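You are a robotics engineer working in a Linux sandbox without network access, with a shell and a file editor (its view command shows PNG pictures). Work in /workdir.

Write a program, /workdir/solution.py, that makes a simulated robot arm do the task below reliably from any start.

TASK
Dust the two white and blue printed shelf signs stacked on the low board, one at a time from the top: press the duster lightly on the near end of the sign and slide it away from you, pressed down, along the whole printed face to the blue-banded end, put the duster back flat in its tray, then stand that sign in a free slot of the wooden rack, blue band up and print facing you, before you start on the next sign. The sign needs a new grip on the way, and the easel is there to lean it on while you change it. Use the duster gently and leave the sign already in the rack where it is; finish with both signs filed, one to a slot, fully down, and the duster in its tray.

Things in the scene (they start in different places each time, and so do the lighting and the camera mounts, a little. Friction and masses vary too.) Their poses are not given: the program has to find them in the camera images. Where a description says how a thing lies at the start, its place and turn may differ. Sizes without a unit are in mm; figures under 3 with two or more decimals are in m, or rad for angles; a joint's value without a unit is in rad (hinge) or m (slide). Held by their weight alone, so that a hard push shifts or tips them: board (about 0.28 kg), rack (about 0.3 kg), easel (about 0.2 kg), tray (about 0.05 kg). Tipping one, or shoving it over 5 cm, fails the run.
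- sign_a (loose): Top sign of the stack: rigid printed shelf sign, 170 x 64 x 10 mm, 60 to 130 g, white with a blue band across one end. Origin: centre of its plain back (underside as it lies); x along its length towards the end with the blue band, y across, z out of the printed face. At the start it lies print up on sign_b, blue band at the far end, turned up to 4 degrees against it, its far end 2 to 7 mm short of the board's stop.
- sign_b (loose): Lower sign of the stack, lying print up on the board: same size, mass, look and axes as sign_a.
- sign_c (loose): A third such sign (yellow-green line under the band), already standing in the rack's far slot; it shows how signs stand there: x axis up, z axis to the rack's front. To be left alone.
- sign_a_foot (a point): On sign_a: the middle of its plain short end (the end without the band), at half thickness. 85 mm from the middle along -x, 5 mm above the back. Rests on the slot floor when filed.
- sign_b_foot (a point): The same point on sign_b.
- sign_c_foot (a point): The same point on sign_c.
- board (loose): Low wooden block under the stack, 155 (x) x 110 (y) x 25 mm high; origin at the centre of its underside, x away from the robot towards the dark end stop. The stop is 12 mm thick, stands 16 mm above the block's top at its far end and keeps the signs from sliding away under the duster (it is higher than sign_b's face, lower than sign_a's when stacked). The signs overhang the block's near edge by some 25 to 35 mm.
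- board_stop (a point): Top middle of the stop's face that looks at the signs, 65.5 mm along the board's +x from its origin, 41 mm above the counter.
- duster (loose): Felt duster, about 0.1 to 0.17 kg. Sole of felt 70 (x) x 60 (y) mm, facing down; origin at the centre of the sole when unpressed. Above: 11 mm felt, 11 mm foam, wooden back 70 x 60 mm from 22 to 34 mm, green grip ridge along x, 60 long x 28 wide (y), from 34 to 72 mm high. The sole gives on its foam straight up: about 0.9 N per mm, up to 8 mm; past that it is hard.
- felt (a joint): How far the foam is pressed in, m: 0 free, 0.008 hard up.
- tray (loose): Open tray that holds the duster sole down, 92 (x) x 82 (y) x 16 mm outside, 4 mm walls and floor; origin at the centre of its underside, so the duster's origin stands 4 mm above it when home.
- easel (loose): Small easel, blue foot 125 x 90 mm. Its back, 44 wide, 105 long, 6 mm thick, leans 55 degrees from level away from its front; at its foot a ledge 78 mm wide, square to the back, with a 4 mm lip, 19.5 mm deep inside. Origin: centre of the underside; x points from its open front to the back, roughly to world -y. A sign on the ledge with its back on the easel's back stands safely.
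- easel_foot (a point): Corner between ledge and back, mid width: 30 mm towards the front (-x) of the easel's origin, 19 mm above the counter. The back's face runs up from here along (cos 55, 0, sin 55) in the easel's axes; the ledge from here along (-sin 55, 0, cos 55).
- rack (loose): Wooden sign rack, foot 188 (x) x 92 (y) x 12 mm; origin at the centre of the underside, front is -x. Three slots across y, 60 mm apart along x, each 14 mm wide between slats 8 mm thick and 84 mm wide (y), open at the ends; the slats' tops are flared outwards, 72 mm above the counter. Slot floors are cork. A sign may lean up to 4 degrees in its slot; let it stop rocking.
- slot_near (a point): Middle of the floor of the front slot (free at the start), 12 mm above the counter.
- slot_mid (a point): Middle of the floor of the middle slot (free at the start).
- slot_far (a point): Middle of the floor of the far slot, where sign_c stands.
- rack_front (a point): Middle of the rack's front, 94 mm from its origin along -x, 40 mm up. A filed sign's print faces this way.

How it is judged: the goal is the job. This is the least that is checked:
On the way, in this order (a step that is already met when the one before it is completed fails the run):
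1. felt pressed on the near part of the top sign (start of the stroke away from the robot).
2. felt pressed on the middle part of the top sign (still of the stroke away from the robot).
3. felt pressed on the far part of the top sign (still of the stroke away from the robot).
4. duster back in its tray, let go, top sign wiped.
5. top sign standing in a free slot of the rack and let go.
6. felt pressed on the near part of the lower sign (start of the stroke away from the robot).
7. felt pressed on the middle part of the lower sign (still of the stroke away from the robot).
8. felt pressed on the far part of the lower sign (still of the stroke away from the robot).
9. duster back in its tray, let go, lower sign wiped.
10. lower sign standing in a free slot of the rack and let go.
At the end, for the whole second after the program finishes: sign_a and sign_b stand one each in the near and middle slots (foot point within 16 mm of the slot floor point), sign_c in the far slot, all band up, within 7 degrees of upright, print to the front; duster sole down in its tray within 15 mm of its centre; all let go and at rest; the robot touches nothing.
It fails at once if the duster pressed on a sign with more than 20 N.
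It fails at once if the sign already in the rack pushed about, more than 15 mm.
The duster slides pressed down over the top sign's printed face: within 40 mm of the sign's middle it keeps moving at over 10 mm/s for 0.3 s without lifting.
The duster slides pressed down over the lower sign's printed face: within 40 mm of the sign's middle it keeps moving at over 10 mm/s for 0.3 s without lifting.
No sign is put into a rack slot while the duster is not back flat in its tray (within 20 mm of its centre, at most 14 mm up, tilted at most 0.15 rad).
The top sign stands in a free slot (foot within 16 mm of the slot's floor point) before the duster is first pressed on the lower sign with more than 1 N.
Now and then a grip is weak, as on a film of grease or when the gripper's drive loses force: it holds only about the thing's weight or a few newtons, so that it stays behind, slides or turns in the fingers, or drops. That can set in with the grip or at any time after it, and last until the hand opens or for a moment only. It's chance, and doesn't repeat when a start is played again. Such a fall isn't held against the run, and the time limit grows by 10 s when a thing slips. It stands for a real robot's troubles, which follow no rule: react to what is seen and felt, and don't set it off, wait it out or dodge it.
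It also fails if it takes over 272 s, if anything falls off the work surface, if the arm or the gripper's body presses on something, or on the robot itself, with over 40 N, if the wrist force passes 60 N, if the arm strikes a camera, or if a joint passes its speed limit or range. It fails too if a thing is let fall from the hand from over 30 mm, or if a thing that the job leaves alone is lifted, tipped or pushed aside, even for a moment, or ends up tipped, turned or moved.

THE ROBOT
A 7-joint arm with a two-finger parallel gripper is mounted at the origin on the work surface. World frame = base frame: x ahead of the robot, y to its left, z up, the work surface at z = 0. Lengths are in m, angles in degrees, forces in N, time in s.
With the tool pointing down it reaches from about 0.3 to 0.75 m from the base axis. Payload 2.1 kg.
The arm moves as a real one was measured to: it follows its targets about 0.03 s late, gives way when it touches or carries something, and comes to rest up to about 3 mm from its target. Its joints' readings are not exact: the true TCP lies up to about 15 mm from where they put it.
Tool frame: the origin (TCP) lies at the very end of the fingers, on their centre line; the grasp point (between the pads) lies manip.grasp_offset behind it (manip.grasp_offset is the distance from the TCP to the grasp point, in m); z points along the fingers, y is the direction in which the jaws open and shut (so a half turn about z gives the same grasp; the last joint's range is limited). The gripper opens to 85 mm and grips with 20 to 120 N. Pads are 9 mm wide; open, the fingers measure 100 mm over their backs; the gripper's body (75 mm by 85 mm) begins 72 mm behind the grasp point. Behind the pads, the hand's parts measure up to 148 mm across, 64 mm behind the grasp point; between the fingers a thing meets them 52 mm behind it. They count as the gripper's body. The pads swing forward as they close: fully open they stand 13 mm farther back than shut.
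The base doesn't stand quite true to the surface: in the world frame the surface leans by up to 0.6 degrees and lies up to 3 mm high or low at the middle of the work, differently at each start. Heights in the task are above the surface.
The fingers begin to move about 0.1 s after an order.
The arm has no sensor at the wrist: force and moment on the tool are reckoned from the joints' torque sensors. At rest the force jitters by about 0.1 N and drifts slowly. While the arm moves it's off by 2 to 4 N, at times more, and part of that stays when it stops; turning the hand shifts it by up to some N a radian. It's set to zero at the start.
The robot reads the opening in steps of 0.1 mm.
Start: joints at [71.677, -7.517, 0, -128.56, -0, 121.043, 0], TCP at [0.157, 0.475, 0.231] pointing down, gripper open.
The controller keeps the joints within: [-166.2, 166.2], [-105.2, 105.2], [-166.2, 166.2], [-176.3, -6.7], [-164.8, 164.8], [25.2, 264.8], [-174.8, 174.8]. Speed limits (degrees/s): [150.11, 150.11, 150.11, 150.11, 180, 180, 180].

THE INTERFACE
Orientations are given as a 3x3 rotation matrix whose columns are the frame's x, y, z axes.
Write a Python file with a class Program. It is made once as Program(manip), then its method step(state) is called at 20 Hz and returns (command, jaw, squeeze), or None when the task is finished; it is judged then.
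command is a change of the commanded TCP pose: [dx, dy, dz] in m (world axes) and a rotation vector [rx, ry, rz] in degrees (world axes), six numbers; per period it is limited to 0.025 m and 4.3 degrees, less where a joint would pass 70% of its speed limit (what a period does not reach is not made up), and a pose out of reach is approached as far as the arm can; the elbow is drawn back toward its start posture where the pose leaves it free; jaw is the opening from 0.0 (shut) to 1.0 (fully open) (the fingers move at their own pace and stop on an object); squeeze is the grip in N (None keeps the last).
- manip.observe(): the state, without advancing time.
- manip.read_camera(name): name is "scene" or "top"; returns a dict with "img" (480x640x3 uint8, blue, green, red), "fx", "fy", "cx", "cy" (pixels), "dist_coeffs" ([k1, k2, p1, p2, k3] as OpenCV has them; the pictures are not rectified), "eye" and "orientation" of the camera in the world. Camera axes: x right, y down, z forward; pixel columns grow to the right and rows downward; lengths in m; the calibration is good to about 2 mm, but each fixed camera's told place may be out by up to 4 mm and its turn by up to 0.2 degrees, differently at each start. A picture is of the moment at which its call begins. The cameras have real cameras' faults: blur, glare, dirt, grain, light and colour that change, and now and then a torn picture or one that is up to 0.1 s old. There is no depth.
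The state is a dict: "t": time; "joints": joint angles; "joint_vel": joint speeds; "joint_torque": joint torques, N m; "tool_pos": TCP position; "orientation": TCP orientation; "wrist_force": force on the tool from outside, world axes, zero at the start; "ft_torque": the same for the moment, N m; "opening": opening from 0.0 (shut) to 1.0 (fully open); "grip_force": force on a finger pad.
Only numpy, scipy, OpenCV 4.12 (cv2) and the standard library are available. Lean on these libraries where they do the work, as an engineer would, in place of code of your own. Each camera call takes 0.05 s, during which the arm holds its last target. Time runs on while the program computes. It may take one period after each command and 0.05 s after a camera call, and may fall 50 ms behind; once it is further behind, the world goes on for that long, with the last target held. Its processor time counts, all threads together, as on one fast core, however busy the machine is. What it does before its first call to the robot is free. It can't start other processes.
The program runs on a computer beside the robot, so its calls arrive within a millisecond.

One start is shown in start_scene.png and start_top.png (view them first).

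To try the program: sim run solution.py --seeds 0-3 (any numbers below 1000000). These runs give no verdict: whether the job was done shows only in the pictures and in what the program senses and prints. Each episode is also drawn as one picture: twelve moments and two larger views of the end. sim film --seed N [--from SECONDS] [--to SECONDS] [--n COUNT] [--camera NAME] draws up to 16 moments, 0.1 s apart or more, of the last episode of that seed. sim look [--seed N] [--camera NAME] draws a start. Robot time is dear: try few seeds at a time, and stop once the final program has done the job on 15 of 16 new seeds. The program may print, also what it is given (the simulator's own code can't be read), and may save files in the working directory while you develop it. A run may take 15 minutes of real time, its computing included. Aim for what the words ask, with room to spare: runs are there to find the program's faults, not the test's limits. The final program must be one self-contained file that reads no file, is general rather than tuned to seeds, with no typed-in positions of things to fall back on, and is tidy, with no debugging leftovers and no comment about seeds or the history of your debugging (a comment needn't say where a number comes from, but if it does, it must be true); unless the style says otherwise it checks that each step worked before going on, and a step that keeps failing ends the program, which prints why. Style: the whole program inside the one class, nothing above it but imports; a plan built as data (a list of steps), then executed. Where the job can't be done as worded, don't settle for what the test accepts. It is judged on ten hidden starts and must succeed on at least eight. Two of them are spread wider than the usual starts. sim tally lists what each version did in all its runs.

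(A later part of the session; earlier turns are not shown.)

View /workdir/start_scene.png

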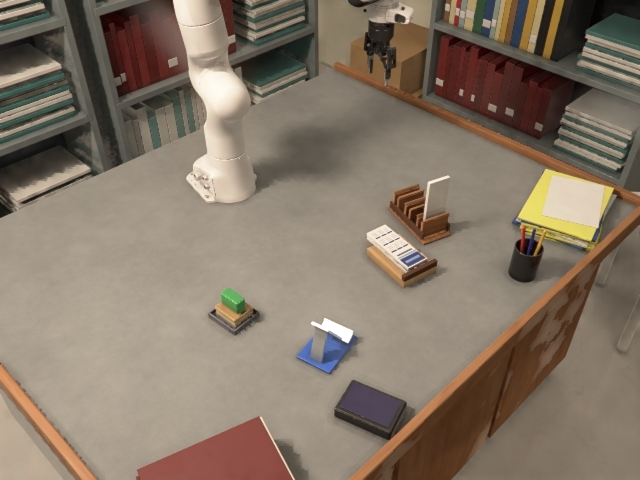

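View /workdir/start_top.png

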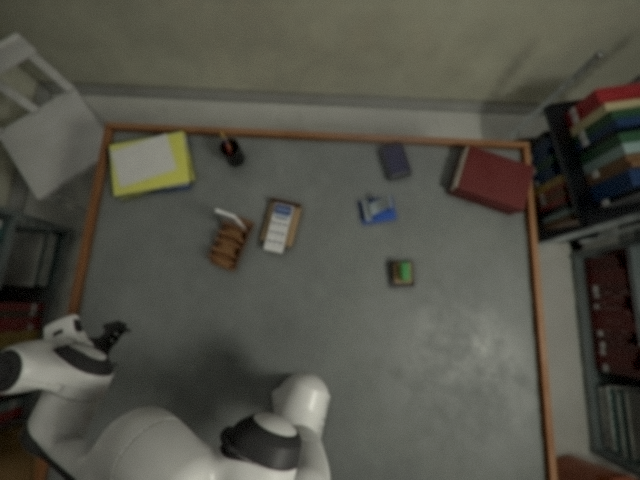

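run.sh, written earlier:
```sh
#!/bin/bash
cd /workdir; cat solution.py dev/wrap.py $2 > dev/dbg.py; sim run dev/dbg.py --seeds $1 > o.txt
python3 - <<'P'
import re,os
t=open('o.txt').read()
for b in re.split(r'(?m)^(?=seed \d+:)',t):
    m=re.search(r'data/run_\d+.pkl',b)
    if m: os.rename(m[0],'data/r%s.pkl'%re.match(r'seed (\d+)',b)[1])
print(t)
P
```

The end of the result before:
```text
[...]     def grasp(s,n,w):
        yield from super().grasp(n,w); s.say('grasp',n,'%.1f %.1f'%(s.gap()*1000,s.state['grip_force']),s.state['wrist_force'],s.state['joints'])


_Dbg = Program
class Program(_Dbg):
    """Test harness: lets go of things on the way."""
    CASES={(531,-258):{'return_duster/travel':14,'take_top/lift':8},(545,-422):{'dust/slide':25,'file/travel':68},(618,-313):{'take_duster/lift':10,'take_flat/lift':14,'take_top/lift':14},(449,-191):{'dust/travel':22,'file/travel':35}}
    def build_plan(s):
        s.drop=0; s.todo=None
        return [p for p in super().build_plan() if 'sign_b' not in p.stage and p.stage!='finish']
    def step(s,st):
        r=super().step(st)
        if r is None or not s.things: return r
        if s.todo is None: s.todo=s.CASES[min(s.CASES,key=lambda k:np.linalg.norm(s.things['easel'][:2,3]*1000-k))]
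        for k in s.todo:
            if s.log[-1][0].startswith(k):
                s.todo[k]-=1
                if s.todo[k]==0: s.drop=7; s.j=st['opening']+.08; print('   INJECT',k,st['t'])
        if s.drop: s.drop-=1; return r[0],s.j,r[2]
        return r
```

```bash
cd /workdir && PYTHONPATH=dev python3 - <<'P'
from ed import *
edit("if score > 0.6:\n            self.add_sighting","if score > 0.48:\n            self.add_sighting")
edit('''        matches = [(*self.search(views, self.models[name],
                                 [self.pose((*centre, height), yaw) @ attitude for yaw in range(0, 360, 15)], 0.06), height)
                   for centre, attitude, height in product(centres, attitudes, (0, 0.035))]
''','''        matches = []
        for centre, attitude, height in product(centres, attitudes, (0, 0.035)):
            turns = [self.pose((*centre, height), yaw) @ attitude for yaw in range(0, 360, 15)]
            matches.append((*self.search(views, self.models[name], turns, 0.06), height))
''')
edit('"""The bare place nearest to a thing, on the robot\'s side of it, where the hand has room and is in plain view."""','"""The bare place nearest to a thing, on the robot\'s side, where the hand has room and is in plain view."""')
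edit('''            self.calibration = np.linalg.solve(rows.T * weights @ rows + np.eye(rows.shape[1]), rows.T * weights @ values)
''','''            weighted = rows.T * weights
            self.calibration = np.linalg.solve(weighted @ rows + np.eye(rows.shape[1]), weighted @ values)
''')
edit('''        pinched = across[2] > 0.5
        firm = (2, 0.5, 0.7, 0, 1.5, 0) if name == "duster" else (2, 3, 2, 0, 2.5, 0.7) if pinched else (4, 0.5, 1, 0, 3, 0)
        loose = np.r_[6 - 5 * across, 0.7 + 7 * across]
        slides = (product((0, -0.012, 0.012, -0.024), [0], (0.003, -0.008, -0.017, -0.026)) if name == "duster" else
                  product((0, -0.01, -0.02, -0.03) if pinched else np.arange(-0.072, 0.02, 0.012), [0], [0]))
''','''        loose = np.r_[6 - 5 * across, 0.7 + 7 * across]
        turns = (0, -10, 10, -22, 22, -35, 35)
        if name == "duster":
            firm, turns = (2, 0.5, 0.7, 0, 1.5, 0), (0, -15, 15)
            slides = product((0, -0.012, 0.012, -0.024), [0], (0.003, -0.008, -0.017, -0.026))
        elif across[2] > 0.5:  # a sign pinched by its faces
            firm, slides = (2, 3, 2, 0, 2.5, 0.7), product((0, -0.01, -0.02, -0.03), [0], [0])
        else:
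            firm, slides = (4, 0.5, 1, 0, 3, 0), product(np.arange(-0.072, 0.02, 0.012), [0], [0])
''')
edit('''product(slides, (0, -15, 15) if name == "duster" else (0, -10, 10, -22, 22, -35, 35))]''','product(slides, turns)]')
edit("failed {self.TRIES} times, lastly because {fault}.","failed {self.TRIES} times; the last time, {fault}.")
P
awk 'length>120{print FNR": "length}' solution.py; python3 -c "import ast;ast.parse(open('solution.py').read())"; python3 -m pyflakes solution.py 2>&1 | head; dev/run.sh 100-103 | grep -v "calibration at\|survey\|s  dusting\|s  filing\|data/"
```

```text
seed 100: ran (160.89 s, 12.34 s of it while the program computed)
  peaks (forces smoothed over 0.04 s; joint_speed as a share of its limit): {'wrist_N': 7.94, 'joint_speed': 0.52}
  printed:
    156.2 s  finish: check the result
       final [0.8, 0.82, 0.8, 0.77]
       moved {'rack': 0.4, 'sign_c': 0.1, 'board': 0.5, 'easel': 1.0, 'tray': 0.2}
    Both signs are dusted and filed.
seed 101: ran (167.12 s, 13.57 s of it while the program computed)
  peaks (forces smoothed over 0.04 s; joint_speed as a share of its limit): {'wrist_N': 9.92, 'joint_speed': 0.52}
  printed:
    162.1 s  finish: check the result
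       final [0.82, 0.86, 0.81, 0.74]
       moved {'rack': 0.7, 'sign_c': 0.8, 'board': 0.8, 'easel': 1.5, 'tray': 0.6}
    Both signs are dusted and filed.
seed 102: ran (172.9 s, 13.25 s of it while the program computed)
  peaks (forces smoothed over 0.04 s; joint_speed as a share of its limit): {'wrist_N': 8.16, 'joint_speed': 0.52}
  printed:
     33.0 s  Trouble: the duster has shifted in the fingers.
    167.9 s  finish: check the result
       final [0.81, 0.84, 0.8, 0.78]
       moved {'rack': 0.5, 'sign_c': 0.6, 'board': 0.6, 'easel': 1.6, 'tray': 0.1}
    Both signs are dusted and filed.
seed 103: ran (164.27 s, 12.37 s of it while the program computed)
  peaks (forces smoothed over 0.04 s; joint_speed as a share of its limit): {'wrist_N': 7.29, 'joint_speed': 0.57}
  printed:
    159.1 s  finish: check the result
       final [0.79, 0.74, 0.79, 0.78]
       moved {'rack': 0.7, 'sign_c': 2.3, 'board': 1.5, 'easel': 1.4, 'tray': 0.3}
    Both signs are dusted and filed.
seed 100 drawn, picture: /workdir/pics/film_45_100.png
seed 101 drawn, picture: /workdir/pics/film_45_101.png
seed 102 drawn, picture: /workdir/pics/film_45_102.png
seed 103 drawn, picture: /workdir/pics/film_45_103.png
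4 run
```

View /workdir/pics/film_45_102.png

```bash
cd /workdir && python3 dev/show.py 102 20 60; python3 dev/lg.py 102 26 34 4
```

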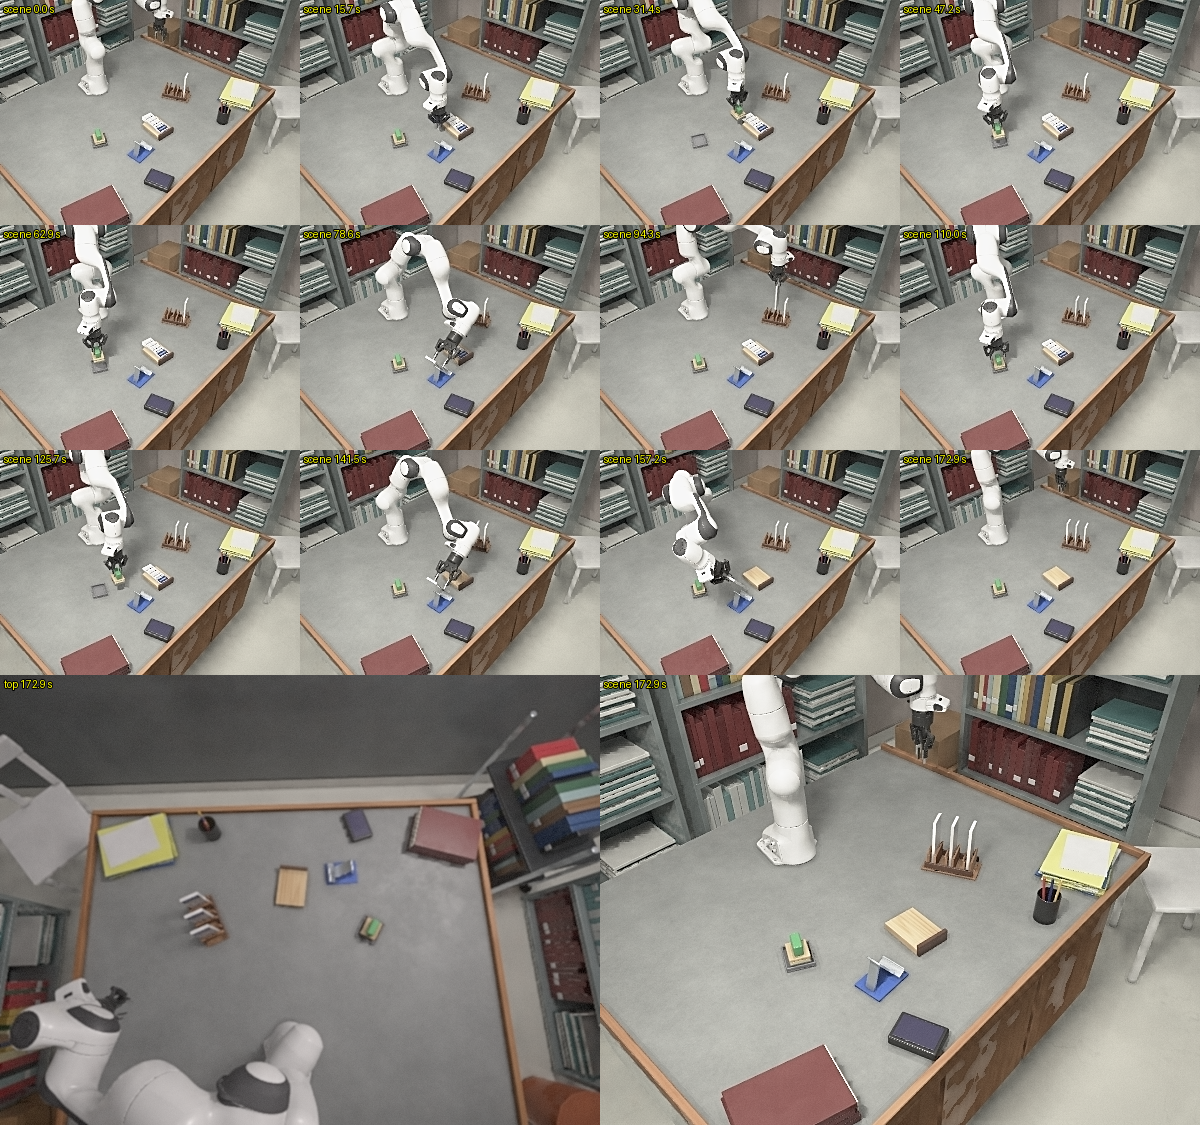

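```text
20.7 calibrate_at    sight [0.1 0. ] -> [0. 0.]
22.5 calibrate_at feel True left 17.5
22.5 calibrate_at    sight [0.5] -> [0.2]
23.2 measure_lying  choose sign_a [0.3 0.  0. ] [0.  0.  0.1] score 0.91 0.15s
23.2 measure_lying confirm sign_a 0.91
25.9 take_duster    sight [0.2 0.7] -> [0.1 0.4]
25.9 take_duster  choose duster [-0.1 -0.1  0. ] [0.  0.  0.3] score 0.81 0.13s
25.9 take_duster confirm duster 0.81
28.6 take_duster grasp duster 26.7 36.7 [-0.   0.4  0.7] [ -38.3   13.5   -1.2 -134.4    1.   147.9  -12.4]
33.0 dust    sight [-0.2 -0.2] -> [-0.1 -0.2]
33.0 dust  choose duster [ 0.4  0.1 -6.9] [ 0.1 -1.4 -0.1] score 0.74 0.35s
36.9 return_duster    sight [0.1 0.4] -> [0.1 0.3]
36.9 return_duster  choose duster [-0.4  0.1  0. ] [ 0.  -1.2 -0. ] score 0.71 0.32s
36.9 return_duster  fit tray [ 0.4 -1.1  0. ] [0.  0.  0.6] 0.05s
39.6 return_duster feel False left 1.4
41.6 return_duster    sight [0.  0.3] -> [-0.   0.2]
41.6 return_duster  choose duster [0.9 0.2 0. ] [0.  0.  0.5] score 0.82 0.12s
41.6 return_duster confirm duster 0.82
42.0 measure_lying  choose sign_a [ 0. -0.  0.] [ 0.  0. -0.] score 0.91 0.18s
42.0 measure_lying confirm sign_a 0.91
43.3 take_duster    sight [0.1 0.2] -> [0.1 0.2]
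43.3 take_duster  choose duster [-0.  0.  0.] [-0.  0.  0.] score 0.82 0.12s
43.3 take_duster confirm duster 0.82
45.9 take_duster grasp duster 26.7 36.8 [-1.   0.3  0.1] [ -38.8   13.5   -0.7 -134.3    0.5  147.4  -11. ]
50.2 dust    sight [-0.1 -0.2] -> [-0.1 -0.1]
50.2 dust  choose duster [-0.2 -0.1 -0.2] [-0. -0. -0.] score 0.79 0.37s
53.4 dust press depth 4.0 [-1.2  1.7  5.4]
56.1 dust stroke Fz 4.3 5.2 6.7 depth [4.5 4.5] endF [-1.9  0.4  6.7]
58.4 dust    sight [-0.2  0. ] -> [-0.1  0. ]
58.4 dust  choose duster [ 0.2 -0.2 -0.3] [-0.   0.7  0. ] score 0.81 0.45s
26.26 take_duster/move [ 397.7 -321.7  100.5] [ 0.2 -0.1  0.2] F [ 1.   0.5 -0.8] g 60.0 0.0
26.46 take_duster/move [ 397.3 -321.3   99.5] [-0.1  0.2  3.1] F [ 1.7 -0.1 -0. ] g 60.0 0.0
26.66 take_duster/move [ 397.4 -321.4   92. ] [0.1 0.1 6.1] F [2.1 0.7 0.9] g 60.0 0.0
26.86 take_duster/move [ 397.  -321.2   77.5] [-0.1  0.1  6.8] F [0.  1.2 0.7] g 60.0 0.0
27.06 take_duster/move [ 396.7 -321.3   61.5] [-0.1  0.1  5.9] F [0.1 1.4 0.8] g 60.0 0.0
27.26 take_duster/move [ 396.6 -321.4   48.3] [-0.1 -0.1  3.3] F [-0.9  1.3  0.5] g 60.0 0.0
27.46 take_duster/move [ 396.7 -321.5   41.8] [ 0.1 -0.2  0.9] F [-0.1  1.1  0.4] g 60.0 0.0
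27.66 rasp/grasp/settle/wait [ 396.8 -321.5   41.1] [ 0.3 -0.2  0.4] F [0.2 0.9 0.8] g 60.0 0.0
27.86 rasp/grasp/settle/wait [ 396.9 -321.4   41.1] [ 0.3 -0.2  0.4] F [0.1 1.1 0.5] g 60.0 0.0
28.06 ter/grasp/grasp/settle [ 397.  -321.4   41. ] [ 0.4 -0.2  0.3] F [0.2 1.1 0.4] g 60.0 0.0
28.26 er/grasp/grasp/fingers [ 396.8 -321.2   40.5] [ 0.2 -0.  -0.2] F [ 0.   0.9 -0.2] g 54.1 0.0
28.46 er/grasp/grasp/fingers [ 396.8 -321.2   40.5] [ 0.3  0.  -0.2] F [0.  0.6 0.7] g 26.7 36.7
28.66 take_duster [ 396.8 -321.2   40.5] [ 0.3  0.  -0.3] F [-0.1  0.5  0.6] g 26.7 36.7
28.86 take_duster [ 397.1 -321.4   41.1] [ 0.5 -0.1 -3.5] F [-0.5  0.5 -0. ] g 26.7 36.7
29.06 take_duster [ 397.8 -321.6   47.5] [ 1.2 -0.4 -6.9] F [ 1.4  0.3 -2.4] g 26.7 36.6
29.26 take_duster [ 397.6 -321.3   60.9] [ 1.  -0.1 -6.9] F [ 1.4  0.  -1.9] g 26.7 36.6
29.46 take_duster [ 397.4 -321.2   74.6] [ 0.9  0.1 -6. ] F [ 0.9  0.3 -2.7] g 26.7 36.6
29.66 take_duster [ 397.3 -321.1   85.1] [ 0.7  0.1 -3.5] F [ 1.   1.5 -1.7] g 26.7 36.6
29.86 take_duster [ 397.2 -321.    89. ] [ 0.6  0.3 -1.7] F [ 1.5  1.2 -1.8] g 26.7 36.6
30.06 dust/travel/move [ 397.2 -321.    89.1] [ 0.6  0.3 -3.1] F [ 1.3  1.1 -2.1] g 26.7 36.6
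30.26 dust/travel/move [ 397.4 -321.1   92.1] [ 0.7  0.1 -1.7] F [ 1.3  1.3 -2.7] g 26.7 36.6
30.46 dust/travel/move [ 398.1 -319.5   92.6] [-1.  -5.7 -1.9] F [ 0.8  0.3 -2.8] g 26.7 36.6
30.66 dust/travel/move [ 404.4 -301.7   93.7] [ -3.8 -16.   -2.9] F [ 1.7 -1.2 -1. ] g 26.7 36.6
30.86 dust/travel/move [ 418.8 -257.4   97.4] [ -5.9 -22.1  -3.7] F [ 1.4 -2.1 -2.4] g 26.7 36.6
31.06 dust/travel/move [ 439.2 -196.6  104.2] [ -6.5 -25.6  -4.6] F [ 0.5 -1.4 -2.3] g 26.7 36.6
31.26 dust/travel/move [ 460.1 -129.1  113. ] [ -6.9 -23.3  -6.6] F [ 0.1 -1.2 -1.1] g 26.7 36.6
31.46 dust/travel/move [478.7 -69.8 124.2] [ -5.6 -16.7  -1.3] F [ 2.3  2.5 -1.1] g 26.7 36.6
31.66 dust/travel/move [490.9 -28.9 125.7] [-3.6 -7.  -1.5] F [-1.3  0.7 -1. ] g 26.7 36.6
31.86 dust/travel/move [497.  -12.9 126.9] [-0.5 -0.4 -1.2] F [ 0.  -0.5 -1.3] g 26.7 36.6
32.06 dust/travel/move [497.3 -12.3 127.3] [-0.3 -0.1 -0.7] F [ 0.1 -0.9 -1.5] g 27.6 7.7
32.26 dust/travel/move [497.2 -12.3 127. ] [-0.5 -0.  -0.8] F [-0.3 -0.9 -1.3] g 26.3 42.0
32.46 dust/look/settle/wait [497.1 -12.6 127. ] [-0.5 -0.3 -0.8] F [-0.3 -0.9 -2.1] g 26.3 42.0
32.66 dust/look/settle [497.2 -12.3 127. ] [-0.4 -0.1 -0.8] F [-0.5 -1.  -2. ] g 26.3 42.0
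32.86 dust/look/wait [497.5 -12.2 127.7] [-0.1  0.1 -0.1] F [ 0.2 -0.3 -2.1] g 26.3 42.1
33.82 back_off [498.  -12.3 129.1] [ 0.6 -0.1 -7.4] F [-0.5  0.1 -3.4] g 26.3 42.1
```

```bash
cd /workdir && cat > dev/inj2.py <<'P'


_Dbg = Program
class Program(_Dbg):
    """Test harness: loosens the grip during the stroke."""
    def build_plan(s):
        s.drop=0; s.n=0
        return [p for p in super().build_plan() if 'sign_b' not in p.stage and p.stage not in('finish','filing sign_a')]
    def step(s,st):
        r=super().step(st)
        if r is None or not s.things: return r
        if s.log[-1][0]=='dust':
            s.n+=1
            if s.n==15:
                s.drop=7 if abs(s.things['easel'][0,3]-.531)<.006 else 24; s.j=st['opening']+.04; print('   INJECT',s.drop,st['t'])
        if s.drop: s.drop-=1; return r[0],s.j,r[2]
        return r
P
dev/run.sh 3-4 dev/inj2.py | grep -v "calibration at\|survey\|data/"
```

```text
seed 3: ran (53.19 s, 5.34 s of it while the program computed)
  peaks (forces smoothed over 0.04 s; joint_speed as a share of its limit): {'wrist_N': 9.45, 'joint_speed': 0.4}
  printed:
     24.2 s  dusting sign_a: measure the sign
     24.3 s  dusting sign_a: take the duster
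     31.5 s  dusting sign_a: wipe the sign
       INJECT 24 38.6
     43.0 s  dusting sign_a: put the duster back
    Both signs are dusted and filed.
seed 4: ran (76.58 s, 7.28 s of it while the program computed)
  peaks (forces smoothed over 0.04 s; joint_speed as a share of its limit): {'wrist_N': 8.0, 'joint_speed': 0.32}
  printed:
     23.5 s  dusting sign_a: measure the sign
     23.6 s  dusting sign_a: take the duster
     30.0 s  dusting sign_a: wipe the sign
       INJECT 24 37.0167
     41.5 s  Trouble: the duster slid during the stroke.
     43.3 s  dusting sign_a: set the duster down for a new grip
     50.2 s  dusting sign_a: measure the sign
     50.7 s  dusting sign_a: take the duster
     55.9 s  dusting sign_a: wipe the sign
     67.3 s  dusting sign_a: put the duster back
    Both signs are dusted and filed.
seed 3 drawn, picture: /workdir/pics/film_47_3.png
seed 4 drawn, picture: /workdir/pics/film_47_4.png
2 run
```

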